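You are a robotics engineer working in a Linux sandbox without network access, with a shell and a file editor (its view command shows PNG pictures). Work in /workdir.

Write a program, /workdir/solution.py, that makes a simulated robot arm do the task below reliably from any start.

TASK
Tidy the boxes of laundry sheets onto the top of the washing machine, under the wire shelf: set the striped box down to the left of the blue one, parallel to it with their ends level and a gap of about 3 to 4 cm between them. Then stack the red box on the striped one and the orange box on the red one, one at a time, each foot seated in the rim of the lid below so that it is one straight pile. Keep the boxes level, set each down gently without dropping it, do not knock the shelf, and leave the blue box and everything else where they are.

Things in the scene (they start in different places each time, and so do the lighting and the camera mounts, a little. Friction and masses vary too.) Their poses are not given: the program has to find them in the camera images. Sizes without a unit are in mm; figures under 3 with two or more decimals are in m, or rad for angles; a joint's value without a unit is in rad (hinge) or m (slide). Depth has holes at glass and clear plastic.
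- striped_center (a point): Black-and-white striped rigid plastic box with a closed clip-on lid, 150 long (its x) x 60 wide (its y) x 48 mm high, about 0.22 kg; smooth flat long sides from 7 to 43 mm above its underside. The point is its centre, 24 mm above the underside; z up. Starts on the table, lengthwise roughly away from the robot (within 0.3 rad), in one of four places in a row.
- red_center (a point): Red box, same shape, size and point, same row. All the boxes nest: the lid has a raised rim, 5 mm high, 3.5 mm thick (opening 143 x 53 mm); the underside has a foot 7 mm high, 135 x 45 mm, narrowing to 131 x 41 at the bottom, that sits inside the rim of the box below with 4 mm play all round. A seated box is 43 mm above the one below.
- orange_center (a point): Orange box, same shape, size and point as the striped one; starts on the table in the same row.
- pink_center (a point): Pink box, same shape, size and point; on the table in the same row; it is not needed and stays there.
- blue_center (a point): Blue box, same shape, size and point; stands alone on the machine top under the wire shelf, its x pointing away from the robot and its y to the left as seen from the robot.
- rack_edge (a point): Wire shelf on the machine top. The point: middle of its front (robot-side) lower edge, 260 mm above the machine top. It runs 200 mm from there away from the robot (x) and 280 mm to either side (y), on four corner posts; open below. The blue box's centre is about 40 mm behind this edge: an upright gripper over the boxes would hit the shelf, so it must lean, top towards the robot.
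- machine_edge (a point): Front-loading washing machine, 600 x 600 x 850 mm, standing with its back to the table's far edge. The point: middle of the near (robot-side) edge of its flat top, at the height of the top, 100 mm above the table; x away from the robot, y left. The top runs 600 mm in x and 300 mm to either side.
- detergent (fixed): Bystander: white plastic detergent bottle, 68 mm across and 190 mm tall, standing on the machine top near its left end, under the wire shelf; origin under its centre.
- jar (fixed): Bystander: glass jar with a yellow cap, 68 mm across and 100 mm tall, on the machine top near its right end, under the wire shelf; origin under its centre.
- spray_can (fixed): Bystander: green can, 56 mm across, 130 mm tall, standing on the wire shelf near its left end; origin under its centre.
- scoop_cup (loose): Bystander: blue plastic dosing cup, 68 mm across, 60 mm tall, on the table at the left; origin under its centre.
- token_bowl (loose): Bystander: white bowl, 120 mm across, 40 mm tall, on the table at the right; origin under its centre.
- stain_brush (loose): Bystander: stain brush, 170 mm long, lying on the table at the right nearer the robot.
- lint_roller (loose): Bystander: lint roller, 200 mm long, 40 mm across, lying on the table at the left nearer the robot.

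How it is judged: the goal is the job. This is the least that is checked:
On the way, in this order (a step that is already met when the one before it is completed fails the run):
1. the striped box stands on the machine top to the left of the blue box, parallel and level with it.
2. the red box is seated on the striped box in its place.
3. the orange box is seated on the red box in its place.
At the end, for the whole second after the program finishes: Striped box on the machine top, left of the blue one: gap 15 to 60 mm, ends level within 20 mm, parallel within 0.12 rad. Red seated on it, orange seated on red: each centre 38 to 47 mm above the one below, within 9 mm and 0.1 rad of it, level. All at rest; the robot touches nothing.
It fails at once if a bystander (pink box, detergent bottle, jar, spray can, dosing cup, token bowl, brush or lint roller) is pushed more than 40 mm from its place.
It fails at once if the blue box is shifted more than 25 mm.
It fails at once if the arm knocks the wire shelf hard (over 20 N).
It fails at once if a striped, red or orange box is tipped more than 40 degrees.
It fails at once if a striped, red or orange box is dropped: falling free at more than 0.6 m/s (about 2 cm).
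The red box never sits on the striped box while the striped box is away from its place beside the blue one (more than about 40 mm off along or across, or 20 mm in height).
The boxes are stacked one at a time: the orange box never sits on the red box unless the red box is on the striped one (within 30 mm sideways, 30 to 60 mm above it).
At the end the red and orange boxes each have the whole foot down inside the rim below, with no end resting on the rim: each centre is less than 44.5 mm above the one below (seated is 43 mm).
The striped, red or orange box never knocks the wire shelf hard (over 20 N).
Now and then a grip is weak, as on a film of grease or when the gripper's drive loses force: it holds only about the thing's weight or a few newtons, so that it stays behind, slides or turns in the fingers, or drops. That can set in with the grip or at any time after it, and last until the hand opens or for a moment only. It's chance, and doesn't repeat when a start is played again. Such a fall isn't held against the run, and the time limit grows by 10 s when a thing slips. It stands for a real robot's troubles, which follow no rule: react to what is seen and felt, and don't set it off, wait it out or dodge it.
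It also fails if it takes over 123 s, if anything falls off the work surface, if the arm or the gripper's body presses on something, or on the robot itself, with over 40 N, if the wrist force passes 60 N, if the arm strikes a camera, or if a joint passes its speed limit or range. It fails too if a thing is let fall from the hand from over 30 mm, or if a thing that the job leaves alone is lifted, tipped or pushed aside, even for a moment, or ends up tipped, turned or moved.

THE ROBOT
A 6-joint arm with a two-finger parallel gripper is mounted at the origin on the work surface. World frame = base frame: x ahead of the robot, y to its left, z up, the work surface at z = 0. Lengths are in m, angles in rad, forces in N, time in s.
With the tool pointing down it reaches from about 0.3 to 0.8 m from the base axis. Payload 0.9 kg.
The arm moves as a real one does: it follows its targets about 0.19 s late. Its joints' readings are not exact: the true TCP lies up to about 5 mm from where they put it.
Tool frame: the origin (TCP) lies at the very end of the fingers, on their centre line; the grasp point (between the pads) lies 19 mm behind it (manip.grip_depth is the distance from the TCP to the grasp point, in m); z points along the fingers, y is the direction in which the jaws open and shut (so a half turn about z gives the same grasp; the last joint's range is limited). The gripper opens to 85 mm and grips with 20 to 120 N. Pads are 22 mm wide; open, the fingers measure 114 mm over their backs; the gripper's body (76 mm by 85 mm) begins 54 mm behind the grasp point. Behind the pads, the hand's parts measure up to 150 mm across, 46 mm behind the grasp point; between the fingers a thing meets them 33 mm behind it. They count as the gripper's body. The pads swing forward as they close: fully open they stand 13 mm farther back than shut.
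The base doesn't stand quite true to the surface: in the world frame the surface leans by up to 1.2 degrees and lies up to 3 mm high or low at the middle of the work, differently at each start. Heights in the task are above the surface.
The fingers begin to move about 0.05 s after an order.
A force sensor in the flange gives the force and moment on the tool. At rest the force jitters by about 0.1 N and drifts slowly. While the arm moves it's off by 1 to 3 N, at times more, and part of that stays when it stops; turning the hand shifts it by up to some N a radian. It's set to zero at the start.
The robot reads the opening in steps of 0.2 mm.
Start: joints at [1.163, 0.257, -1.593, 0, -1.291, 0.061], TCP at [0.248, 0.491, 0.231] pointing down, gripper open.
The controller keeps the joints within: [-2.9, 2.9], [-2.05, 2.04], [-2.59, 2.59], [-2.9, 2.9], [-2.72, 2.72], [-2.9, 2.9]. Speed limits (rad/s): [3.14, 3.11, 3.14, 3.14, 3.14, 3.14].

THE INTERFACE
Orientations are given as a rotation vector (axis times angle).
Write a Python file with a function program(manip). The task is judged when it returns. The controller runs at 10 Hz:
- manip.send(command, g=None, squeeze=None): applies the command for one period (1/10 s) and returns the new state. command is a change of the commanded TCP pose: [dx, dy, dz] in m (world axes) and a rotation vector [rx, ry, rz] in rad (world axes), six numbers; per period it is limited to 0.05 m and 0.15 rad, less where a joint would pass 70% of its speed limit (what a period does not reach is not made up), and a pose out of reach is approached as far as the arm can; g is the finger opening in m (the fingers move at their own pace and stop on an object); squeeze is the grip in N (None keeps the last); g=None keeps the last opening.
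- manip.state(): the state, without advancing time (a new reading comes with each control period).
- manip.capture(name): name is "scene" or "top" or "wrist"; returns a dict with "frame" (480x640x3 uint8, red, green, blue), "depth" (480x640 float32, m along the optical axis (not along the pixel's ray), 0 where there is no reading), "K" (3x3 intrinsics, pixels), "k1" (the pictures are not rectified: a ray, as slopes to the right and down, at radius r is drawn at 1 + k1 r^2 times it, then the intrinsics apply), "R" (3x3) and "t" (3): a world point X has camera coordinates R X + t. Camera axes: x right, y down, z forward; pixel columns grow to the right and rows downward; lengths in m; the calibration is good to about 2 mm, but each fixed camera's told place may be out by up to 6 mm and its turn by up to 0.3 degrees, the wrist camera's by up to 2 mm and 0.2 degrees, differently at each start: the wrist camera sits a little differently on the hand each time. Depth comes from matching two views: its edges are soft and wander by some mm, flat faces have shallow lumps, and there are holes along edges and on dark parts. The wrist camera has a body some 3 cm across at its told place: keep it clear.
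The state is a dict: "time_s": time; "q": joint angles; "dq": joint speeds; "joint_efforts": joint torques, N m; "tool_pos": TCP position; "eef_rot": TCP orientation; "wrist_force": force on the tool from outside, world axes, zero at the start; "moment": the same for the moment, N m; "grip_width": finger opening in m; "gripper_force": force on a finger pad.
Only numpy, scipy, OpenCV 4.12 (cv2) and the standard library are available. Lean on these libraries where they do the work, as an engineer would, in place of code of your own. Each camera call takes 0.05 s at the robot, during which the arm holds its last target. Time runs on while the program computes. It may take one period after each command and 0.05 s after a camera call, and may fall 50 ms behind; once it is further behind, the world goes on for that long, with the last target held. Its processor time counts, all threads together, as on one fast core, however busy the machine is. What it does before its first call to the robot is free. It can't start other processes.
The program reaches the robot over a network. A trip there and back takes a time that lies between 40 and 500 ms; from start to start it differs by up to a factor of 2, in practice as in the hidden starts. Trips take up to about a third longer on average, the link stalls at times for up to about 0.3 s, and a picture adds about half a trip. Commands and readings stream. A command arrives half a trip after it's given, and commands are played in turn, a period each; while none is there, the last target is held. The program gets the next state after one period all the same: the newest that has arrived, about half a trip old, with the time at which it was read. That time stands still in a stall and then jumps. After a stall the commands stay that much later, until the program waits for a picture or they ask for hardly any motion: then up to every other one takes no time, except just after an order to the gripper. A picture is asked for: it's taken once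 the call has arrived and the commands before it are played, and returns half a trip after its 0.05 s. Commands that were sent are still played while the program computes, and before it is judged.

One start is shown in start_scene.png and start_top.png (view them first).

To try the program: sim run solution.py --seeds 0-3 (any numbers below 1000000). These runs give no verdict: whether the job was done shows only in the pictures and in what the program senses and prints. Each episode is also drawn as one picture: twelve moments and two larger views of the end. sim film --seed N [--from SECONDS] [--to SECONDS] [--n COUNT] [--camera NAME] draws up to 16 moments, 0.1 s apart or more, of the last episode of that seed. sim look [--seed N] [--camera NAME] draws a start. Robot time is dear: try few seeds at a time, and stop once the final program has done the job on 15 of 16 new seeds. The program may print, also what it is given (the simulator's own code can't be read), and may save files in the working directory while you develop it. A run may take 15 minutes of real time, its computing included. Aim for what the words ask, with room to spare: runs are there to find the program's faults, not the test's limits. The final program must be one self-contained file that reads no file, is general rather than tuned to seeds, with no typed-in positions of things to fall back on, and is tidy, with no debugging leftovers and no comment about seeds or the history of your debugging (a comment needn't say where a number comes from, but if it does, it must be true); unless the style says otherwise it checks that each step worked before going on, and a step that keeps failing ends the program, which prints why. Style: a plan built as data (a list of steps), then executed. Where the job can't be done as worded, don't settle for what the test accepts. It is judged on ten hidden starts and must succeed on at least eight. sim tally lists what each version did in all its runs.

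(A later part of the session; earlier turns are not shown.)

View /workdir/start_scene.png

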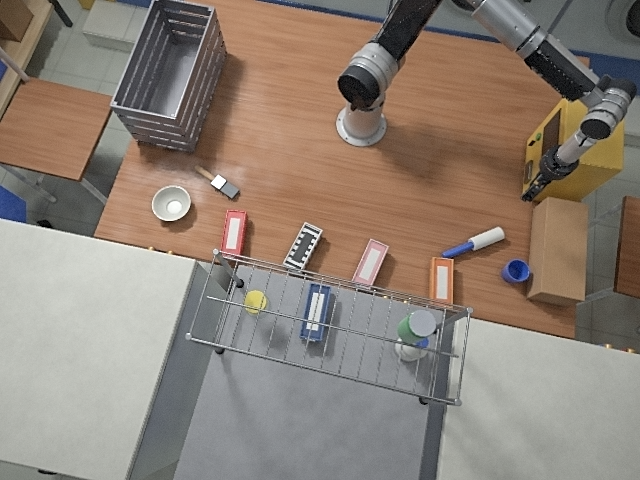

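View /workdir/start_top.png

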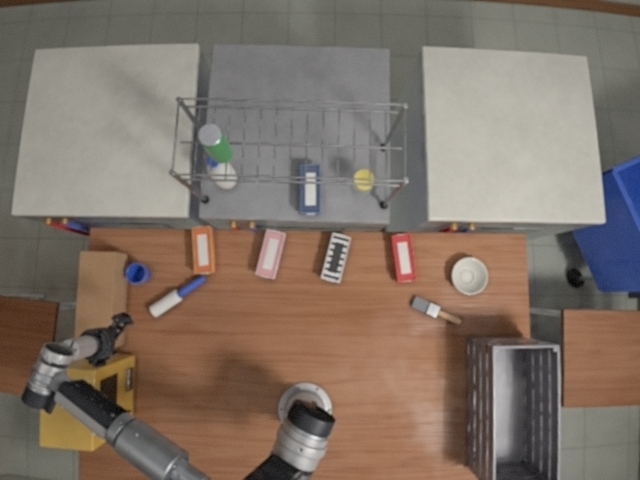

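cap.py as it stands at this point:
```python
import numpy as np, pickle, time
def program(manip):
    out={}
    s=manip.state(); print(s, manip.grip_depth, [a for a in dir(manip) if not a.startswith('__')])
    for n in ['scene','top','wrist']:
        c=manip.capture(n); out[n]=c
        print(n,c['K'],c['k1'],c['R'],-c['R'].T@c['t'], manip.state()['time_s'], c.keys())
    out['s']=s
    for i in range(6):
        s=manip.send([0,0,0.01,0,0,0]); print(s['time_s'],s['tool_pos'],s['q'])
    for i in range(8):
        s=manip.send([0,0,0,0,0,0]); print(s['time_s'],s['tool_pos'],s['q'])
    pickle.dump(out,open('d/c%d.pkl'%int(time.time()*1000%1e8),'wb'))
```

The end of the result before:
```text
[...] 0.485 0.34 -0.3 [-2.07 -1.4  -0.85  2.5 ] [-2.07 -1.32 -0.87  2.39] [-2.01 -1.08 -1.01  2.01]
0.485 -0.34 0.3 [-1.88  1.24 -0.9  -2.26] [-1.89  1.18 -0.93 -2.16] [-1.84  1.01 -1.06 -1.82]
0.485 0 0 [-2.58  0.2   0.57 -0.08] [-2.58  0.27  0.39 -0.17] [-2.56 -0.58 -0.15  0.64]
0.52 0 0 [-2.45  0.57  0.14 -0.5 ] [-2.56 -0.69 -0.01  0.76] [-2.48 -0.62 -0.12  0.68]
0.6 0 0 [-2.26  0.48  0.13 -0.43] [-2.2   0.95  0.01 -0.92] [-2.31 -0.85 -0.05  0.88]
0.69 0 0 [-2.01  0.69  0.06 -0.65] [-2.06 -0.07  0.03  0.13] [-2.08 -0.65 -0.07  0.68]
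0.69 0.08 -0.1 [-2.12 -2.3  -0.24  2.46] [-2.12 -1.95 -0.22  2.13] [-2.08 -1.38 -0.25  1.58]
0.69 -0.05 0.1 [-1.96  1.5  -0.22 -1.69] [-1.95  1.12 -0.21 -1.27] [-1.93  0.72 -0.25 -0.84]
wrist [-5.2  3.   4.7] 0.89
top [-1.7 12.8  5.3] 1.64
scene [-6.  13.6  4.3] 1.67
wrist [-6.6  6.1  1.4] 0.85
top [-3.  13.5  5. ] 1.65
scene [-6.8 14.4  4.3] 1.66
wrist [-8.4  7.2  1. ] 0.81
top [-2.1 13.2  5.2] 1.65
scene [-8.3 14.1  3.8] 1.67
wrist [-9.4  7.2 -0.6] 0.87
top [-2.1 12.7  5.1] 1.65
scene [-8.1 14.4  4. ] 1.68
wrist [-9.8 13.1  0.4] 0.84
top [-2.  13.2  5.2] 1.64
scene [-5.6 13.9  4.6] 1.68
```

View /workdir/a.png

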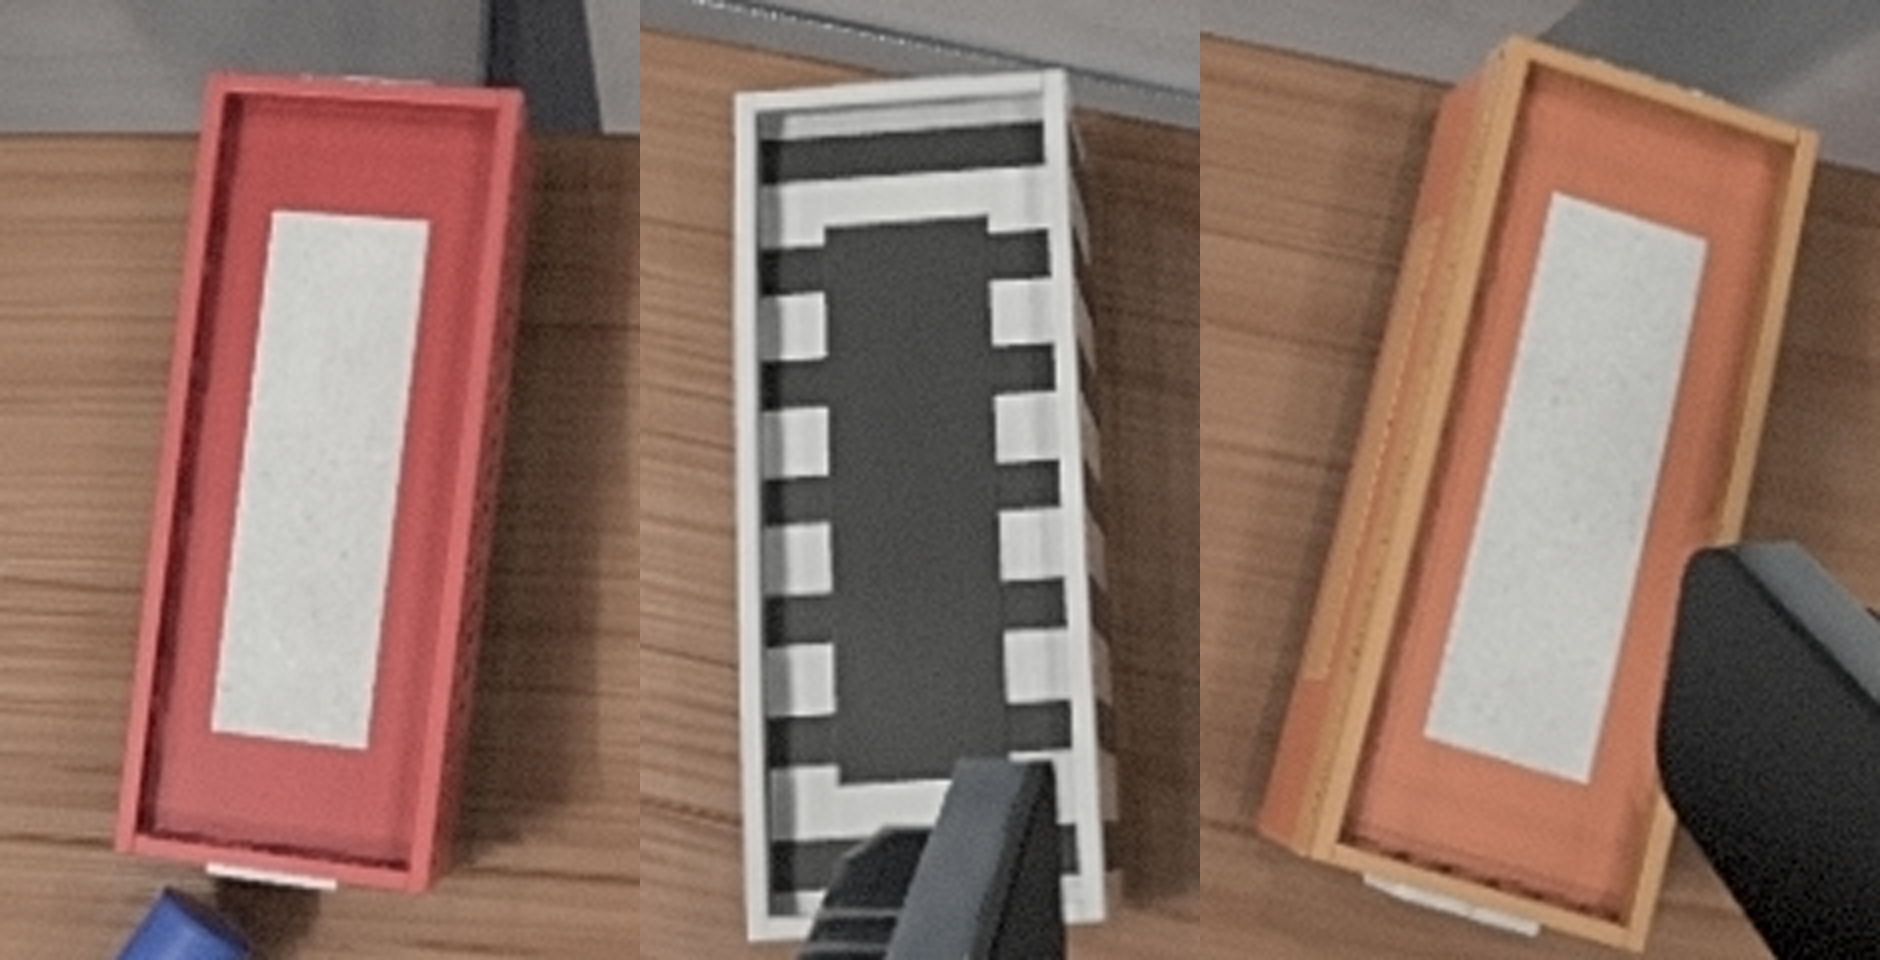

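```bash
cd /workdir; cat > per.py <<'E'
import cv2
import numpy as np
from scipy.optimize import least_squares
from scipy.spatial.transform import Rotation

cv2.setNumThreads(1)

# ---------------------------------------------------------------- the things (m)
HALF = np.array([0.075, 0.030, 0.024])      # half sizes of a box
RIM_WALL = 0.0035
LID_Z = 0.019                               # lid above the box's centre
LABEL = (0.050, 0.015)                      # half sizes of the label in the middle of each lid
PITCH = 0.043                               # a seated box above the one below
MACHINE_HEIGHT = 0.100
SHELF_HEIGHT = 0.260                        # above the machine top


class StepFailed(Exception):
    """A step did not do its work; the message says why."""


# ---------------------------------------------------------------- poses (4x4 matrices)
def pose(xyz=(0, 0, 0), rotvec=(0, 0, 0)):
    T = np.eye(4)
    T[:3, :3] = cv2.Rodrigues(np.asarray(rotvec, float))[0]
    T[:3, 3] = xyz
    return T


def inv(T):
    return np.linalg.inv(T)


def apply(T, points):
    return points @ T[:3, :3].T + T[:3, 3]


def difference(goal, start):
    """Translation and rotation vector, in world axes, that take start to goal."""
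    turn = Rotation.from_matrix(goal[:3, :3] @ start[:3, :3].T).as_rotvec()
    return np.r_[goal[:3, 3] - start[:3, 3], turn]


def moved(T, change):
    """Inverse of difference()."""
    out = pose(T[:3, 3] + change[:3], change[3:])
    out[:3, :3] = out[:3, :3] @ T[:3, :3]
    return out


def yaw_of(T):
    return np.arctan2(T[1, 0], T[0, 0])


def tilt_of(T):
    return np.arccos(np.clip(T[2, 2], -1, 1))


def fit_plane(points, tolerance):
    """Pose of the dominant plane z(x, y) of the points, with its origin on the z axis."""
    A = np.c_[points[:, :2], np.ones(len(points))]
    triples = np.random.default_rng(0).integers(len(points), size=(60, 3))
    trials = (np.linalg.pinv(A[triples]) @ points[triples, 2:])[..., 0]
    near = abs(A @ trials.T - points[:, 2:]) < tolerance
    near = near[:, near.sum(0).argmax()]
    for _ in range(3):
        plane = np.linalg.lstsq(A[near], points[near, 2], rcond=None)[0]
        near = abs(A @ plane - points[:, 2]) < tolerance
    return pose((0, 0, plane[2]), (np.arctan(plane[1]), -np.arctan(plane[0]), 0))


# ---------------------------------------------------------------- vision
class Picture:
    """One colour and depth picture, with the points it shows in world coordinates."""

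    def __init__(self, raw, stride=2):
        self.rgb, self.depth, self.K, self.k1 = raw["frame"], raw["depth"], raw["K"], raw["k1"]
        self.from_world = np.eye(4)
        self.from_world[:3, :3], self.from_world[:3, 3] = raw["R"], raw["t"]
        self.camera = inv(self.from_world)
        v, u = (stride * i for i in np.nonzero(self.depth[::stride, ::stride]))
        rays = cv2.undistortPoints(np.c_[u, v].astype(np.float32)[:, None], self.K,
                                   np.array([self.k1, 0, 0, 0]))[:, 0]
        self.points = apply(self.camera, np.c_[rays, np.ones(len(u))] * self.depth[v, u, None])
        self.colours = self.rgb[v, u]

    def sample(self, image, points, interpolation):
        """Values of an image where a 2D array of world points is drawn, and the points' depths."""
        p = apply(self.from_world, points)
        slopes = p[..., :2] / p[..., 2:]
        slopes *= 1 + self.k1 * np.minimum((slopes ** 2).sum(-1, keepdims=True), 2)
        pixels = (slopes * np.diag(self.K)[:2] + self.K[:2, 2]).astype(np.float32)
        return cv2.remap(image, pixels, None, interpolation), p[..., 2]

    def depth_beyond(self, points):
        """How far behind each point the seen surface lies; NaN where nothing is read."""
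        seen, expected = self.sample(self.depth, points, cv2.INTER_NEAREST)
        return np.where(seen > 0, seen - expected, np.nan)


def lid_points(picture, box, slack):
    p = apply(inv(box), picture.points) - (0, 0, LID_Z)
    p = p[(abs(p) < (0.062, 0.018, slack)).all(1)]
    if len(p) < 100:
        raise StepFailed("no lid is seen where the box should be")
    return p[::1 + len(p) // 600]


def match_outline(picture, box, reach, turn):
    """Slide and turn the box in the plane of its lid until its top covers what the depth shows."""
    cell = 0.001
    nx, ny = np.round((HALF[:2] + reach) / cell).astype(int)
    x, y = np.mgrid[-nx:nx + 1, -ny:ny + 1] * cell
    grid = np.dstack([x, y, np.full_like(x, LID_Z + 0.003)])
    size = tuple(np.round(2 * HALF[1::-1] / cell).astype(int) + 1)
    margin = round(reach / cell)
    best = (-np.inf, box)
    for angle in np.arange(-turn, turn + 0.01, 0.025):
        trial = box @ pose(rotvec=(0, 0, angle))
        beyond = picture.depth_beyond(apply(trial, grid))
        votes = (abs(beyond) < 0.006).astype(np.float32) - (beyond > 0.006)
        score = cv2.blur(votes, size)[nx - margin:nx + margin + 1, ny - margin:ny + margin + 1]
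        _, value, _, (j, i) = cv2.minMaxLoc(cv2.GaussianBlur(score, (0, 0), 1))
        if value > best[0]:
            best = (value, trial @ pose(((i - margin) * cell, (j - margin) * cell, 0)))
    return best[1]


def rectangle_edges(half_x, half_y, z):
    """Rows of (point, outward normal) along the sides of a rectangle in the box's frame."""
    rows = []
    for side in (-1, 1):
        rows += [(x, side * half_y, z, 0, side, 0) for x in np.linspace(-1, 1, 30) * (half_x - 0.004)]
        rows += [(side * half_x, y, z, side, 0, 0) for y in np.linspace(-1, 1, 12) * (half_y - 0.004)]
    return np.array(rows)


LABEL_EDGES = rectangle_edges(*LABEL, LID_Z)
ALL_EDGES = np.vstack([LABEL_EDGES, rectangle_edges(*HALF),
                       rectangle_edges(*(HALF - (RIM_WALL, RIM_WALL, 0)))])


def fit_edges(picture, image, box, edges, search, dw=0.15):
    """Move the box so that its edges meet the colour steps near them and its lid meets the depth.

    Returns the new pose and how many edge samples agree with it."""
    offsets = np.linspace(-search, search, 25)
    lines = apply(box, edges[:, None, :3] + offsets[:, None] * edges[:, None, 3:])
    colour, _ = picture.sample(image, lines, cv2.INTER_LINEAR)
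    step = np.linalg.norm(np.gradient(colour, offsets * 1000, axis=1), axis=2)
    peak = step.argmax(1)
    usable = ((step.max(1) > 8) & (peak > 0) & (peak < len(offsets) - 1) & colour.any(2).all(1)
              & ~(picture.depth_beyond(lines) < -0.010).any(1))
    if usable.sum() < 15:
        raise StepFailed("the box's edges are not seen")
    weight = np.maximum(step - 0.7 * step.max(1, keepdims=True), 0)[usable]
    points, normals = edges[usable, :3], edges[usable, 3:]
    found = points + normals * (weight @ offsets / weight.sum(1))[:, None]
    across = np.cross(found - (inv(box) @ picture.camera)[:3, 3], np.cross(normals, (0, 0, 1)))
    across /= np.linalg.norm(across, axis=1, keepdims=True)
    lid = lid_points(picture, box, 0.004)
    up = np.tile((0, 0, dw), (len(lid), 1))
    A = np.vstack([np.c_[across, np.cross(points, across)], np.c_[up, np.cross(lid + (0, 0, LID_Z), up)]])
    b = np.r_[((found - points) * across).sum(1), dw * lid[:, 2]]
    fit = least_squares(lambda x: (A @ x - b) * 1000, np.zeros(6), lambda x: A * 1000,
                        loss="soft_l1", f_scale=0.2, x_scale="jac", max_nfev=15)
    return box @ pose(fit.x[:3], fit.x[3:]), int((abs(fit.fun[:len(points)]) < 0.5).sum())


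def measure_box(picture, guess, reach=0.02, turn=0.15, slack=0.015, dw=0.15):
    """Exact pose of a box near a guess, from a wrist picture of its top."""
    lid = pose((0, 0, LID_Z))
    box = guess @ lid @ fit_plane(lid_points(picture, guess, slack), 0.0015) @ inv(lid)
    box = match_outline(picture, box, reach, turn)
    box = box @ lid @ fit_plane(lid_points(picture, box, 0.006), 0.0015) @ inv(lid)
    image = cv2.GaussianBlur(picture.rgb.astype(np.float32), (0, 0), 0.8)
    for edges, search in ((LABEL_EDGES, 0.005), (ALL_EDGES, 0.0018), (ALL_EDGES, 0.0015)):
        box, agreeing = fit_edges(picture, image, box, edges, search, dw)
    return box, agreeing
E
cat > t1.py <<'E'
from per import *
import pickle,time
log,caps=pickle.load(open('d/kin.pkl','rb'))
ims=[]
for i,g in [(1,(.5,.32,-.05)),(2,(.5,.32,-.05)),(2,(.5,.12,-.05)),(4,(.5,-.1,.2)),(4,(.5,-.31,-.05))]:
    t=time.process_time();p=Picture(caps[i][1]['wrist']);t1=time.process_time()
    for dw in (1,.15,.01):
        b,n=measure_box(p,pose((g[0],g[1],.026),(0,0,g[2])),dw=dw)
        print(i,dw,(b[:3,3]*1000).round(1),Rotation.from_matrix(b[:3,:3]).as_rotvec().round(4),n)
        if dw==1:b1=b
    print(t1-t,(time.process_time()-t1)/3)
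    x,y=np.mgrid[85:-85:-.2,36:-36:-.2]/1000
    im,_=p.sample(p.rgb,apply(b1,np.dstack([x,y,x*0+.019])),cv2.INTER_CUBIC)
    g=im.astype(float).sum(2)
    gx=abs(np.gradient(g[:,130:230].mean(1)));gy=abs(np.gradient(g[200:600].mean(0)))
    print('label',x[140+gx[140:210].argmax(),0],x[640+gx[640:710].argmax(),0],y[0,80+gy[80:130].argmax()],y[0,230+gy[230:280].argmax()])
    im,_=p.sample(p.rgb,apply(b1,np.dstack([x,y,x*0+.024])),cv2.INTER_CUBIC)
    cv2.rectangle(im,(30,50),(330,800),(0,255,0));ims.append(im)
cv2.imwrite('a.png',np.hstack(ims)[...,::-1])
P=Picture(caps[4][1]['top'],1).points
for nm,m in [('crate',(P[:,1]<-.48)&(P[:,1]>-.8)&(P[:,0]<.35)&(P[:,2]>.1)),('yellow',(P[:,1]>.45)&(P[:,1]<.8)&(P[:,0]<.2)&(P[:,2]>.1)),('carton',(P[:,1]>.45)&(P[:,1]<.8)&(P[:,0]>.22)&(P[:,0]<.55)&(P[:,2]>.08))]: print(nm,np.percentile(P[m],[1,99],axis=0).round(3))
E
python3 t1.py
```

View /workdir/a.png

```text
1 1 [494.1 317.3  27.8] [ 0.0074  0.0068 -0.0599] 242
1 0.15 [494.1 317.2  27.8] [ 0.0072  0.0063 -0.0599] 242
1 0.01 [494.2 317.3  27.6] [ 0.0094  0.0002 -0.0612] 242
0.016296832999999955 0.081889053
label 0.050199999999999995 -0.05 0.0152 -0.015
2 1 [492.8 318.1  27.7] [ 0.0093  0.0089 -0.0619] 214
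2 0.15 [492.7 318.2  27.7] [ 0.0131  0.0094 -0.0618] 216
2 0.01 [492.7 318.2  27.8] [ 0.0144  0.0164 -0.0581] 214
0.01541274200000009 0.06728673833333332
label 0.050199999999999995 -0.05 0.015399999999999999 -0.014800000000000004
2 1 [494.6 114.3  26.2] [ 0.0123  0.0087 -0.0781] 246
2 0.15 [494.6 114.3  26.2] [ 0.0159  0.0076 -0.0781] 246
2 0.01 [494.6 114.4  26.1] [ 0.0207  0.008  -0.0781] 246
0.011380228999999797 0.06860530933333335
label 0.05 -0.05 0.015 -0.014800000000000004
4 1 [481.  -97.6  23.8] [0.0113 0.0085 0.2729] 204
4 0.15 [481.1 -97.7  23.7] [0.0048 0.0105 0.2736] 202
4 0.01 [481.2 -97.4  23.1] [0.0119 0.0094 0.2733] 202
0.01566467199999977 0.06726975533333339
label 0.05 -0.04980000000000001 0.015 -0.014800000000000004
4 1 [ 489.5 -307.2   20.8] [ 0.0075  0.0099 -0.1017] 223
4 0.15 [ 489.5 -307.3   20.8] [ 0.007   0.0104 -0.1019] 223
4 0.01 [ 489.5 -307.4   20.5] [ 0.0051  0.0122 -0.1025] 224
0.011469608999999714 0.0690289363333334
label 0.050199999999999995 -0.05 0.015 -0.015200000000000003
crate [[-0.186 -0.742  0.101]
 [ 0.236 -0.524  0.192]]
yellow [[-0.051  0.554  0.105]
 [ 0.169  0.721  0.278]]
carton [[0.223 0.598 0.082]
 [0.492 0.72  0.121]]
```

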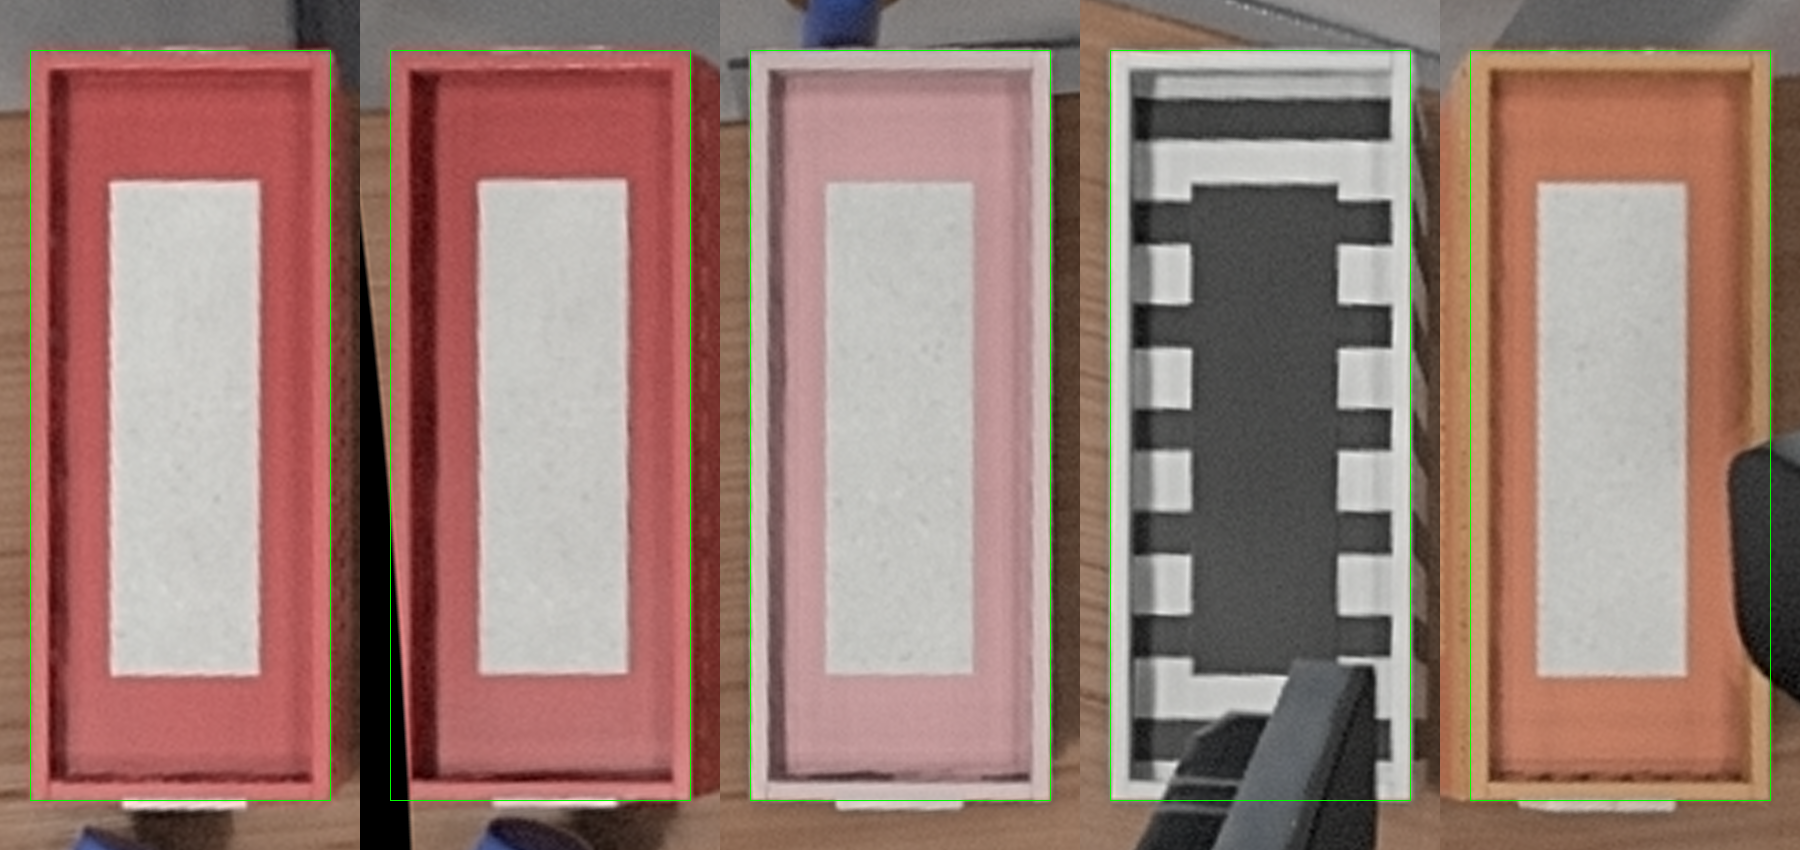

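```bash
cd /workdir; cat > solution.py <<'E'
"""Pile the striped, red and orange boxes beside the blue one, under the wire shelf.

The top camera finds things roughly. The wrist camera then measures each box on the table, in the
hand and on the pile, so that the errors of arm and camera mount cancel. The job is the list PLAN
at the end of the file; program() executes it.
"""
from collections import namedtuple

import cv2
import numpy as np
from scipy import ndimage
from scipy.optimize import least_squares
from scipy.spatial.transform import Rotation

cv2.setNumThreads(1)

# ---------------------------------------------------------------- the things (m)
HALF = np.array([0.075, 0.030, 0.024])      # half sizes of a box
RIM_WALL = 0.0035
LID_Z = 0.019                               # lid above the box's centre
LABEL = (0.050, 0.015)                      # half sizes of the label in the middle of each lid
PITCH = 0.043                               # a seated box above the one below
MACHINE_HEIGHT = 0.100
SHELF_HEIGHT = 0.260                        # above the machine top
GAP = 0.035                                 # wanted between the blue box and the pile

# ---------------------------------------------------------------- the robot (m, rad, N, s)
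AXES = np.array([[0, 0, 1], [0, 1, 0], [0, -1, 0], [0, 0, 1], [0, -1, 0], [0, 0, 1]], float)
LINKS = np.array([[0, 0.0126, 0.2706], [0, 0, 0.4098], [0, 0, 0.4628],
                  [0, -0.0459, 0], [0, 0, 0.3078], [0, 0, 0]])
JOINT_LOW = np.array([-2.8, -1.95, -2.55, -2.75, -2.6, -2.75])
JOINT_HIGH = np.array([2.8, 1.95, -0.30, 2.75, -0.13, 2.75])    # short of straight elbow and wrist
PERIOD = 0.1
GRASP_DEPTH = 0.0187
KNUCKLE = (0.032, 0.0195)                   # its corner: behind the grasp point, off the tool axis
CAMERA_RADIUS = 0.015
BODY_RADIUS = 0.042
SHELF_MARGIN = 0.011
OPEN, RELEASED = 0.085, 0.078
SQUEEZE = 70
FAST, CARRY, NEAR = 0.30, 0.22, 0.09        # speeds
CREEP = 0.005
TOUCH_FORCE, BUMP_FORCE = 3.0, 18.0
HOVER = 0.010                               # a carried box above its place


class StepFailed(Exception):
    """A step did not do its work; the message says why."""


# ---------------------------------------------------------------- poses (4x4 matrices)
def pose(xyz=(0, 0, 0), rotvec=(0, 0, 0)):
    T = np.eye(4)
    T[:3, :3] = cv2.Rodrigues(np.asarray(rotvec, float))[0]
    T[:3, 3] = xyz
    return T


def inv(T):
    return np.linalg.inv(T)


def apply(T, points):
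    return points @ T[:3, :3].T + T[:3, 3]


def difference(goal, start):
    """Translation and rotation vector, in world axes, that take start to goal."""
    turn = Rotation.from_matrix(goal[:3, :3] @ start[:3, :3].T).as_rotvec()
    return np.r_[goal[:3, 3] - start[:3, 3], turn]


def moved(T, change):
    """Inverse of difference()."""
    out = pose(T[:3, 3] + change[:3], change[3:])
    out[:3, :3] = out[:3, :3] @ T[:3, :3]
    return out


def raised(T, height):
    return pose((0, 0, height)) @ T


def yaw_of(T):
    return np.arctan2(T[1, 0], T[0, 0])


def tilt_of(T):
    return np.arccos(np.clip(T[2, 2], -1, 1))


def standing_on(plane, box):
    """The box at the same place and heading, but standing flat on the plane."""
    local = inv(plane) @ box
    return plane @ pose((local[0, 3], local[1, 3], HALF[2]), (0, 0, yaw_of(local)))


def fit_plane(points, tolerance):
    """Pose of the dominant plane z(x, y) of the points, with its origin on the z axis."""
    if len(points) < 100:
        raise StepFailed("too little of an expected surface is seen")
    points = points[::1 + len(points) // 3000]
    A = np.c_[points[:, :2], np.ones(len(points))]
    triples = np.random.default_rng(0).integers(len(points), size=(60, 3))
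    trials = (np.linalg.pinv(A[triples]) @ points[triples, 2:])[..., 0]
    near = abs(A @ trials.T - points[:, 2:]) < tolerance
    near = near[:, near.sum(0).argmax()]
    for _ in range(3):
        plane = np.linalg.lstsq(A[near], points[near, 2], rcond=None)[0]
        near = abs(A @ plane - points[:, 2]) < tolerance
    return pose((0, 0, plane[2]), (np.arctan(plane[1]), -np.arctan(plane[0]), 0))


# ---------------------------------------------------------------- vision
class Picture:
    """One colour and depth picture, with the points it shows in world coordinates."""

    def __init__(self, raw, stride):
        self.rgb, self.depth, self.K, self.k1 = raw["frame"], raw["depth"], raw["K"], raw["k1"]
        self.from_world = np.eye(4)
        self.from_world[:3, :3], self.from_world[:3, 3] = raw["R"], raw["t"]
        self.camera = inv(self.from_world)
        v, u = (stride * i for i in np.nonzero(self.depth[::stride, ::stride]))
        rays = cv2.undistortPoints(np.c_[u, v].astype(np.float32)[:, None], self.K,
                                   np.array([self.k1, 0, 0, 0]))[:, 0]
        self.points = apply(self.camera, np.c_[rays, np.ones(len(u))] * self.depth[v, u, None])
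        self.colours = self.rgb[v, u]

    def sample(self, image, points, interpolation):
        """Values of an image where a 2D array of world points is drawn, and the points' depths."""
        p = apply(self.from_world, points)
        slopes = p[..., :2] / p[..., 2:]
        slopes *= 1 + self.k1 * np.minimum((slopes ** 2).sum(-1, keepdims=True), 2)
        pixels = (slopes * np.diag(self.K)[:2] + self.K[:2, 2]).astype(np.float32)
        return cv2.remap(image, pixels, None, interpolation), p[..., 2]

    def depth_beyond(self, points):
        """How far behind each point the seen surface lies; NaN where nothing is read."""
        seen, expected = self.sample(self.depth, points, cv2.INTER_NEAREST)
        return np.where(seen > 0, seen - expected, np.nan)


def has_colour(rgb, name):
    """Which of the colours (n x 3) can belong to the named box."""
    hue, saturation, _ = cv2.cvtColor(rgb[None].astype(np.float32) / 255, cv2.COLOR_RGB2HSV)[0].T
    hue = (hue + 90) % 360 - 90
    return {"striped": saturation < 0.17,
            "red": (-25 < hue) & (hue < 9) & (saturation > 0.38),
            "orange": (11 < hue) & (hue < 45) & (saturation > 0.33),
            "blue": (195 < hue) & (hue < 245) & (saturation > 0.25)}[name]


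def find_box(picture, table, name):
    """Rough pose of the named box, or None: a box-sized patch of its colour that stands proud."""
    cell, corner, shape = 0.004, np.array([0.1, -0.6]), (200, 300)
    p = apply(inv(table), picture.points)
    cells = np.floor((p[:, :2] - corner) / cell).astype(int)
    inside = ((cells >= 0) & (cells < shape)).all(1) & (-0.02 < p[:, 2]) & (p[:, 2] < 0.26)
    order = np.flatnonzero(inside)[np.argsort(p[inside, 2])]
    height, coloured = np.zeros(shape, np.float32), np.zeros(shape, bool)
    height[tuple(cells[order].T)] = p[order, 2]
    coloured[tuple(cells[order].T)] = has_colour(picture.colours[order], name)
    filled = cv2.morphologyEx(height, cv2.MORPH_CLOSE, np.ones((3, 3)))
    proud = cv2.morphologyEx(filled, cv2.MORPH_TOPHAT, np.ones((35, 35))) > 0.028
    mask = (proud & coloured & (height > 0.028)).astype(np.uint8)
    for operation, size in ((cv2.MORPH_CLOSE, 9), (cv2.MORPH_OPEN, 9)):
        mask = cv2.morphologyEx(mask, operation, cv2.getStructuringElement(cv2.MORPH_ELLIPSE, (size, size)))
    labels, count = ndimage.label(mask)
    best, least = None, 0.07
    for label in range(1, count + 1):
        patch = np.argwhere(labels == label)
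        centre, (length, width), angle = cv2.minAreaRect(patch.astype(np.float32))
        if length < width:
            length, width, angle = width, length, angle + 90
        misfit = abs((length + 1) * cell - 2 * HALF[0]) + 2 * abs((width + 1) * cell - 2 * HALF[1])
        if misfit < least:
            top = np.percentile(filled[tuple(patch.T)], 60)
            best, least = table @ pose((*(corner + (np.array(centre) + 0.5) * cell), top - LID_Z),
                                       (0, 0, np.radians((angle + 90) % 180 - 90))), misfit
    return best


def lid_points(picture, box, slack):
    p = apply(inv(box), picture.points) - (0, 0, LID_Z)
    p = p[(abs(p) < (0.062, 0.018, slack)).all(1)]
    return p[::1 + len(p) // 600]


def match_outline(picture, box, reach, turn):
    """Slide and turn the box in the plane of its lid until its top covers what the depth shows."""
    cell = 0.001
    nx, ny = np.round((HALF[:2] + reach) / cell).astype(int)
    x, y = np.mgrid[-nx:nx + 1, -ny:ny + 1] * cell
    grid = np.dstack([x, y, np.full_like(x, LID_Z + 0.003)])
    size = tuple(np.round(2 * HALF[1::-1] / cell).astype(int) + 1)
    margin = round(reach / cell)
    best = (-np.inf, box)
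    for angle in np.arange(-turn, turn + 0.01, 0.025):
        trial = box @ pose(rotvec=(0, 0, angle))
        beyond = picture.depth_beyond(apply(trial, grid))
        votes = (abs(beyond) < 0.006).astype(np.float32) - (beyond > 0.006)
        score = cv2.blur(votes, size)[nx - margin:nx + margin + 1, ny - margin:ny + margin + 1]
        _, value, _, (j, i) = cv2.minMaxLoc(cv2.GaussianBlur(score, (0, 0), 1))
        if value > best[0]:
            best = (value, trial @ pose(((i - margin) * cell, (j - margin) * cell, 0)))
    return best[1]


def rectangle_edges(half_x, half_y, z):
    """Rows of (point, outward normal) along the sides of a rectangle in the box's frame."""
    rows = []
    for side in (-1, 1):
        rows += [(x, side * half_y, z, 0, side, 0) for x in np.linspace(-1, 1, 30) * (half_x - 0.004)]
        rows += [(side * half_x, y, z, side, 0, 0) for y in np.linspace(-1, 1, 12) * (half_y - 0.004)]
    return np.array(rows)


LABEL_EDGES = rectangle_edges(*LABEL, LID_Z)
ALL_EDGES = np.vstack([LABEL_EDGES, rectangle_edges(*HALF),
                       rectangle_edges(*(HALF - (RIM_WALL, RIM_WALL, 0)))])


def fit_edges(picture, image, box, edges, search):
    """Move the box so that its edges meet the colour steps near them and its lid meets the depth.

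    Returns the new pose and the edge samples that agree with it."""
    offsets = np.linspace(-search, search, 25)
    lines = apply(box, edges[:, None, :3] + offsets[:, None] * edges[:, None, 3:])
    colour, _ = picture.sample(image, lines, cv2.INTER_LINEAR)
    step = np.linalg.norm(np.gradient(colour, offsets * 1000, axis=1), axis=2)
    peak = step.argmax(1)
    usable = ((step.max(1) > 8) & (peak > 0) & (peak < len(offsets) - 1) & colour.any(2).all(1)
              & ~(picture.depth_beyond(lines) < -0.010).any(1))
    if usable.sum() < 10:
        raise StepFailed("the box's edges are not seen")
    weight = np.maximum(step - 0.7 * step.max(1, keepdims=True), 0)[usable]
    points, normals = edges[usable, :3], edges[usable, 3:]
    found = points + normals * (weight @ offsets / weight.sum(1))[:, None]
    across = np.cross(found - (inv(box) @ picture.camera)[:3, 3], np.cross(normals, (0, 0, 1)))
    across /= np.linalg.norm(across, axis=1, keepdims=True)
    lid = lid_points(picture, box, 0.004)
    up = np.tile((0, 0, 0.3), (len(lid), 1))        # a depth point counts less than an edge sample
    A = 1000 * np.vstack([np.c_[across, np.cross(points, across)],
                          np.c_[up, np.cross(lid + (0, 0, LID_Z), up)]])
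    b = 1000 * np.r_[((found - points) * across).sum(1), (lid * up).sum(1)]
    fit = least_squares(lambda x: A @ x - b, np.zeros(6), lambda x: A.copy(),
                        loss="soft_l1", f_scale=0.2, x_scale="jac", max_nfev=15)
    return box @ pose(fit.x[:3], fit.x[3:]), edges[usable][abs(fit.fun[:len(points)]) < 0.5]


def measure_box(picture, guess, reach=0.02, turn=0.1, slack=0.015):
    """Exact pose of a box near a guess, from a wrist picture of its top."""
    def on_lid(box, slack):
        lid = pose((0, 0, LID_Z))
        return box @ lid @ fit_plane(lid_points(picture, box, slack), 0.0015) @ inv(lid)

    box = on_lid(match_outline(picture, on_lid(guess, slack), reach, turn), 0.006)
    image = cv2.GaussianBlur(picture.rgb.astype(np.float32), (0, 0), 0.8)
    for edges, search in ((LABEL_EDGES, 0.005), (ALL_EDGES, 0.0018), (ALL_EDGES, 0.0015)):
        box, agreeing = fit_edges(picture, image, box, edges, search)
    on_ends, on_sides = np.count_nonzero(agreeing[:, 3:5], axis=0)
    print("   fit", on_ends, on_sides, (box[:3, 3] * 1000).round(1), difference(box, np.eye(4))[3:].round(3)) #DBG
    if on_ends < 10 or on_sides < 45:
        raise StepFailed("what is seen does not match a box's lid")
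    return box


def measure_surface(picture, plane, around):
    """The table or machine top near a pose, as the wrist camera sees it."""
    p = apply(inv(plane), picture.points)
    offset = p[:, :2] - (inv(plane) @ around)[:2, 3]
    return plane @ fit_plane(p[(abs(p[:, 2]) < 0.012) & (np.hypot(*offset.T) < 0.18)], 0.002)


def measure_shelf(picture, machine, place):
    """Pose on the shelf's front lower edge above a place: x into the shelf, y along the edge."""
    above = machine @ pose((*(inv(machine) @ place)[:2, 3], SHELF_HEIGHT))
    p = apply(inv(above), picture.points)
    p = p[(abs(p) < (0.09, 0.12, 0.02)).all(1)]
    strips = np.floor(p[:, 1] / 0.008)
    front = np.array([np.percentile(p[strips == s, :2], (5, 50), axis=0).diagonal()
                      for s in np.unique(strips)]).reshape(-1, 2)
    if len(front) < 8:
        raise StepFailed("the shelf's front edge is not seen")
    dy, dx, y, x = cv2.fitLine(1000 * front[:, ::-1].astype(np.float32), cv2.DIST_L1, 0, 0.01, 0.01).ravel()
    return above @ pose((x / 1000, y / 1000, 0), (0, 0, -np.arctan(dx / dy)))


# ---------------------------------------------------------------- the arm
def forward(q):
    """Tool pose and Jacobian at the joint angles q."""
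    T, origins, axes = np.eye(4), [], []
    for axis, link, angle in zip(AXES, LINKS, q):
        origins.append(T[:3, 3].copy())
        axes.append(T[:3, :3] @ axis)
        T[:3, :3] = T[:3, :3] @ cv2.Rodrigues(axis * angle)[0]
        T[:3, 3] += T[:3, :3] @ link
    T[:3, :2] *= -1
    return T, np.hstack([np.cross(axes, T[:3, 3] - origins), axes]).T


def solve(goal, q):
    """Joint angles for a tool pose, continuing from q."""
    for _ in range(25):
        T, jacobian = forward(q)
        error = difference(goal, T)
        if abs(error).max() < 2e-4:
            return q
        step = np.linalg.solve(jacobian.T @ jacobian + 1e-6 * np.eye(6), jacobian.T @ error)
        q = q + step / max(1, abs(step).max() / 0.4)
    raise StepFailed("a pose is out of reach")


def trace(q, start, waypoints, spacing):
    """Tool poses and joint angles along straight lines through the waypoints."""
    poses, joints = [start], [solve(start, q)]
    low, high = np.minimum(JOINT_LOW, joints[0] - 0.01), np.maximum(JOINT_HIGH, joints[0] + 0.01)
    for goal in waypoints:
        origin = poses[-1]
        change = difference(goal, origin)
        count = 1 + int(max(np.linalg.norm(change[:3]), np.linalg.norm(change[3:]) / 4) / spacing)
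        for i in range(1, count + 1):
            poses.append(moved(origin, change * i / count))
            joints.append(solve(poses[-1], joints[-1]))
            if (joints[-1] < low).any() or (joints[-1] > high).any():
                raise StepFailed("a path comes too near a joint limit or a straight wrist")
    return poses, np.array(joints)


class Arm:
    """Smooth straight-line motion, guarded by force, and the gripper and cameras."""

    def __init__(self, manip):
        self.manip = manip
        self.state = manip.state()
        self.target = self.measured()
        self.mount = None       # the wrist camera in the tool frame

    def measured(self):
        return pose(self.state["tool_pos"], self.state["eef_rot"])

    def send(self, target, **gripper):
        self.state = self.manip.send(difference(target, self.target), **gripper)
        self.target = target

    def wait(self, periods):
        for _ in range(periods):
            self.send(self.target)

    def move(self, waypoints, speed, watch=None):
        """Follow the waypoints; watch() is called each period and may end the move by raising."""
        start = self.target
        poses, joints = trace(self.state["q"], start, waypoints, 0.015)
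        path = np.array([difference(T, start) for T in poses])
        steps = np.diff(path, axis=0)
        times = np.r_[0, np.cumsum(np.max([np.linalg.norm(steps[:, :3], axis=1) / speed,
                                           np.linalg.norm(steps[:, 3:], axis=1) / (4 * speed),
                                           abs(np.diff(joints, axis=0)).max(1) / 1.3], axis=0) + 1e-6)]
        ticks = np.arange(-PERIOD, times[-1] + 2 * PERIOD, PERIOD)
        path = np.array([np.interp(ticks, times, column) for column in path.T]).T
        path = ndimage.convolve1d(path, (0.25, 0.5, 0.25), axis=0, mode="nearest")
        before = self.state["wrist_force"]
        for change in path[1:]:
            self.send(moved(start, change))
            if np.linalg.norm(self.state["wrist_force"] - before) > BUMP_FORCE:
                self.send(self.measured())
                raise StepFailed("the hand ran into something")
            if watch:
                watch()

    def look(self):
        """Wrist picture once the arm has come to rest, and the tool pose it was taken from."""
        self.wait(3)
        picture = Picture(self.manip.capture("wrist"), 2)
        self.state = self.manip.state()
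        if self.mount is None:
            self.mount = inv(self.measured()) @ picture.camera
        tool = picture.camera @ inv(self.mount)
        lag = difference(self.target, tool)
        print("   t=%.1f lag" % self.state["time_s"], (lag * 1000).round(1), "q", self.state["q"].round(2)) #DBG
        if np.linalg.norm(lag[:3]) > 0.004 or np.linalg.norm(lag[3:]) > 0.015:
            self.target = tool      # the controller cut a command short
        return picture, tool

    def fingers(self, opening, squeeze=SQUEEZE):
        """Order an opening and wait until the fingers stand still; returns their opening."""
        self.send(self.target, g=opening, squeeze=squeeze)
        first = self.state
        for _ in range(25):
            last = self.state
            self.wait(1)
            width = self.state["grip_width"]
            begun = abs(width - first["grip_width"]) > 0.003 or self.state["time_s"] > first["time_s"] + 1.2
            if begun and self.state["time_s"] > last["time_s"] and abs(width - last["grip_width"]) < 0.0005:
                break
        return width

    def touch_down(self, travel):
        """Creep down until the load rests on something; returns whether it does."""
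        self.wait(3)
        start, readings = self.target, [self.state["wrist_force"][2]]
        for depth in np.arange(0, travel, CREEP * PERIOD):
            self.send(raised(start, -depth))
            force = self.state["wrist_force"][2]
            print("     %.1f %.1f" % (depth * 1000, (start[2, 3] - self.state["tool_pos"][2]) * 1000), self.state["wrist_force"].round(1), self.state["moment"].round(2)) #DBG
            if force - np.median(readings[-8:]) > TOUCH_FORCE:
                self.send(raised(start, self.state["tool_pos"][2] - start[2, 3]))
                return True
            readings.append(force)
        return False


# ---------------------------------------------------------------- grips
def grip(lean, offset):
    """Tool pose in a box's frame: leaning back, `offset` from the centre towards the near end."""
    room = KNUCKLE[0] * np.cos(lean) - KNUCKLE[1] * np.sin(lean)
    height = max(HALF[2] - room + 0.003, 0.004)
    return pose((-offset, 0, height), (0, -lean, 0)) @ pose((0, 0, -GRASP_DEPTH), (np.pi, 0, 0))


def view_of(box, hold):
    """Tool pose from which the wrist camera sees the whole lid, with the open fingers above it."""
    return raised(box @ pose((-0.012, 0, 0)) @ hold, 0.046)


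class Job:
    """What is known of the scene, and the steps of the plan."""

    def __init__(self, manip):
        self.arm = Arm(manip)
        self.table = self.machine = self.shelf = None
        self.boxes = {}         # last known pose of each box
        self.places = {}        # where each box is to go
        self.hold = None        # tool pose in the frame of the box being handled
        self.held = None        # name of the box in the hand

    # ---- geometry of reaching under the shelf
    def shelf_clearance(self, tool):
        """Least distance from the wrist camera and the hand's body to the shelf."""
        centres = np.array([self.arm.mount[:3, 3]] + [(0, 0, -z) for z in np.arange(0.08, 0.32, 0.01)])
        radii = np.r_[CAMERA_RADIUS, np.full(len(centres) - 1, BODY_RADIUS)]
        p = apply(inv(self.shelf) @ tool, centres)
        return (np.hypot(np.minimum(p[:, 0], 0), np.minimum(p[:, 2], 0)) - radii).min()

    def entry(self, place):
        """Box pose in front of a place, clear of the pile and the blue box, at carrying height."""
        return raised(place @ pose((-2 * HALF[0] - 0.025, 0, 0)), HOVER + 0.008)

    def carry_route(self, box, place):
        entry = self.entry(place)
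        return [raised(box, max(entry[2, 3] - box[2, 3], 0.02)), entry]

    def reachable(self, route):
        try:
            trace(self.arm.state["q"], self.arm.target, route, 0.04)
        except StepFailed:
            return False
        return True

    def approach_route(self, box, hold):
        view = view_of(box, hold)
        return [raised(view, max(0.19 - view[2, 3], 0)), view]

    def choose_grip(self, box, place):
        """The reachable grip nearest the box's middle that keeps the hand off the shelf, or None."""
        options = []
        for lean in np.radians(np.arange(14, 46, 3)):
            for offset in np.arange(0, 0.046, 0.002):
                hold = grip(lean, offset)
                if self.shelf_clearance(raised(place, HOVER) @ hold) > SHELF_MARGIN:
                    options.append((offset, lean, hold))
                    break
        for offset, lean, hold in sorted(options, key=lambda option: option[:2]):
            boxes = [box] + self.carry_route(box, place) + [raised(place, HOVER), place]
            if self.reachable(self.approach_route(box, hold) + [T @ hold for T in boxes]):
                print("   grip", np.degrees(lean).round(), offset) #DBG
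                return hold
        return None

    # ---- steps
    def survey(self, _):
        """Find the boxes roughly, then measure the blue box, the machine top and the shelf."""
        self.arm.look()
        top = Picture(self.arm.manip.capture("top"), 1)
        self.table = fit_plane(top.points[abs(top.points[:, 2]) < 0.025], 0.004)
        for name in ("blue", "striped", "red", "orange"):
            self.boxes[name] = find_box(top, self.table, name)
            if self.boxes[name] is None:
                raise StepFailed(f"the {name} box is not seen")
        blue = self.boxes["blue"] = standing_on(raised(self.table, MACHINE_HEIGHT), self.boxes["blue"])
        outlook = pose(blue[:3, 3] + (-0.15, 0.03, 0.24)) @ grip(0.62, 0)
        self.arm.move([raised(self.arm.target, 0.08), outlook], FAST)
        picture, _ = self.arm.look()
        self.machine = measure_surface(picture, raised(self.table, MACHINE_HEIGHT), blue)
        blue = measure_box(picture, standing_on(self.machine, blue), reach=0.03, turn=0.2)
        self.boxes["blue"] = standing_on(self.machine, blue)
        self.places["striped"] = self.boxes["blue"] @ pose((0, 2 * HALF[1] + GAP, 0))
        self.shelf = measure_shelf(picture, self.machine, self.places["striped"])
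        print("   shelf", (inv(self.shelf) @ blue)[:3, 3].round(4), yaw_of(self.shelf)) #DBG

    def take(self, name, hold):
        """Look at the box from close by, grip it, and check the grip a little above the ground."""
        self.arm.send(self.arm.target, g=OPEN)
        self.arm.move(self.approach_route(self.boxes[name], hold), FAST)
        picture, _ = self.arm.look()
        box = self.boxes[name] = measure_box(picture, self.boxes[name])
        self.hold = hold
        self.arm.move([raised(box @ hold, 0.03), box @ hold], NEAR)
        self.arm.wait(2)
        width = self.arm.fingers(0.0)
        self.held = name
        print("   width", width, self.arm.state["gripper_force"], self.arm.state["wrist_force"].round(1)) #DBG
        if abs(width - 2 * HALF[1]) > 0.004:
            raise StepFailed(f"the fingers closed to {1000 * width:.0f} mm")
        self.arm.move([raised(box @ hold, 0.015)], NEAR)
        self.check_hold()

    def check_hold(self):
        """Measure the box in the hand, and fail if it has slipped; returns the picture."""
        picture, tool = self.arm.look()
        box = measure_box(picture, tool @ inv(self.hold), reach=0.012, turn=0.025)
        slip = difference(box, tool @ inv(self.hold))
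        print("   slip", (slip * 1000).round(1), self.arm.state["grip_width"], self.arm.state["gripper_force"]) #DBG
        self.hold = inv(box) @ tool
        if np.linalg.norm(slip[:3]) > 0.008 or np.linalg.norm(slip[3:]) > 0.05:
            raise StepFailed("the box slipped in the fingers")
        return picture

    def release(self):
        self.arm.fingers(RELEASED)
        self.held = None

    def turn_if_needed(self, name):
        """Turn the box on the table if the arm cannot take it, as it lies, with enough lean."""
        box, place = self.boxes[name], self.places[name]
        self.hold = self.choose_grip(box, place)
        if self.hold is not None:
            return
        outward = -np.sign(box[1, 3])
        for yaw in (0.3, 0.45, 0.6):
            spot = standing_on(self.table, pose(box[:3, 3] - (0.005, 0.03 * outward, 0), (0, 0, yaw * outward)))
            hold = self.choose_grip(spot, place)
            if hold is not None:
                break
        else:
            raise StepFailed("no grip reaches under the shelf")
        self.take(name, grip(0.2, 0))
        spot = raised(spot, self.boxes[name][2, 3] - box[2, 3])
        self.arm.move([raised(spot, HOVER) @ self.hold], CARRY)
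        picture = self.check_hold()
        spot = standing_on(measure_surface(picture, self.table, spot), spot)
        self.arm.move([raised(spot, 0.003) @ self.hold], NEAR)
        if not self.arm.touch_down(0.01):
            raise StepFailed("the table is not felt")
        self.release()
        self.arm.move([raised(self.arm.target, 0.06)], CARRY)
        self.boxes[name], self.hold = spot, hold

    def pick(self, name):
        self.take(name, self.hold)

    def carry(self, name):
        route = self.carry_route(self.boxes[name], self.places[name])
        self.arm.move([T @ self.hold for T in route], CARRY)
        self.check_hold()

    def set_down(self, name):
        place = self.places[name]
        self.arm.move([raised(place @ pose((-0.03, 0, 0)), HOVER + 0.003) @ self.hold, raised(place, HOVER) @ self.hold], 0.15)
        picture = self.check_hold()
        if name == "striped":
            place = standing_on(measure_surface(picture, self.machine, place), place)
        print("   clear", self.shelf_clearance(self.arm.target)) #DBG
        self.arm.move([raised(place, 0.007) @ self.hold], NEAR)
        if not self.arm.touch_down(0.014):
            raise StepFailed("nothing is felt under the box")
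        self.check_hold()
        print("   placed", (difference(self.arm.measured() @ inv(self.hold), place) * 1000).round(1), self.arm.state["wrist_force"].round(1)) #DBG
        self.release()
        self.boxes[name] = place

    def inspect(self, name):
        box = self.boxes[name]
        back = box @ pose((-0.06, 0, 0.004)) @ self.hold
        view = view_of(box, grip(*{"striped": (0.5, 0.01), "red": (0.75, 0.035), "orange": (0.75, 0.05)}[name]))
        self.arm.move([back, view], 0.15)
        picture, _ = self.arm.look()
        print("   clear", self.shelf_clearance(self.arm.target)) #DBG
        box = self.boxes[name] = measure_box(picture, box)
        print("   result", (difference(inv(self.places[name]) @ box, np.eye(4)) * 1000).round(1)) #DBG
        nxt = {"striped": "red", "red": "orange"}.get(name)
        self.places[nxt] = box @ pose((0, 0, PITCH))
        self.arm.move([pose((-0.12, 0, 0)) @ view], FAST)


Step = namedtuple("Step", "action box")
PLAN = [Step(Job.survey, None)] + [Step(action, box) for box in ("striped", "red", "orange")
                                   for action in (Job.turn_if_needed, Job.pick, Job.carry, Job.set_down, Job.inspect)]


def program(manip):
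    job = Job(manip)
    for step in PLAN:
        print(step.action.__name__, step.box, round(job.arm.state["time_s"], 1)) #DBG
        try:
            step.action(job, step.box)
        except StepFailed as failure:
            print(failure)
            return
E
cat > mkdev.py <<'E'
import sys
src=open('solution.py').read()
extra=open(sys.argv[1]).read() if len(sys.argv)>1 else ''
open('dev.py','w').write(src+'''
import pickle, traceback
_program=program
class Rec:
    def __init__(s,m): s.m=m; s.caps=[]; s.log=[]; s.grip_depth=m.grip_depth
    def state(s): return s.m.state()
    def send(s,c,**k):
        st=s.m.send(c,**k); s.log.append((np.array(c),k,st)); return st
    def capture(s,n):
        c=s.m.capture(n); s.caps.append((n,c,s.m.state())); return c
'''+extra+'''
def program(manip):
    r=Rec(manip)
    try: _program(r)
    except Exception: print(traceback.format_exc())
    finally:
        key=int(abs(r.caps[1][1]['t'][1])*1e6)%100000
        print('KEY',key)
        pickle.dump((r.caps,r.log),open('d/r%d.pkl'%key,'wb'))
''')
E
cat > t2.py <<'E'
from solution import *
import pickle,glob,time
for f in sorted(glob.glob('d/c*.pkl')):
    d=pickle.load(open(f,'rb'));t=time.process_time();top=Picture(d['top'],1)
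    table=fit_plane(top.points[abs(top.points[:, 2]) < 0.025], 0.004)
    for n in ('blue','striped','red','orange'):
        b=find_box(top,table,n);print(n,None if b is None else (b[:3,3].round(3),round(yaw_of(b),2)))
    print(time.process_time()-t)
E
python3 t2.py; python3 -c "
from solution import *
print(grip(.6,0.02).round(3))"
```

```text
blue None
striped (array([ 0.818,  0.344, -0.004]), np.float64(0.38))
red None
orange (array([ 0.5  , -0.325,  0.029]), np.float64(-0.05))
0.488387452
blue None
striped (array([ 0.495, -0.095,  0.033]), np.float64(0.27))
red None
orange None
0.4632642360000001
blue None
striped (array([ 0.482, -0.319,  0.022]), np.float64(-0.14))
red None
orange (array([0.499, 0.354, 0.022]), np.float64(0.12))
0.420257624
[[ 0.825 -0.     0.565 -0.009]
 [ 0.    -1.    -0.     0.   ]
 [ 0.565  0.    -0.825 -0.004]
 [ 0.     0.     0.     1.   ]]
```

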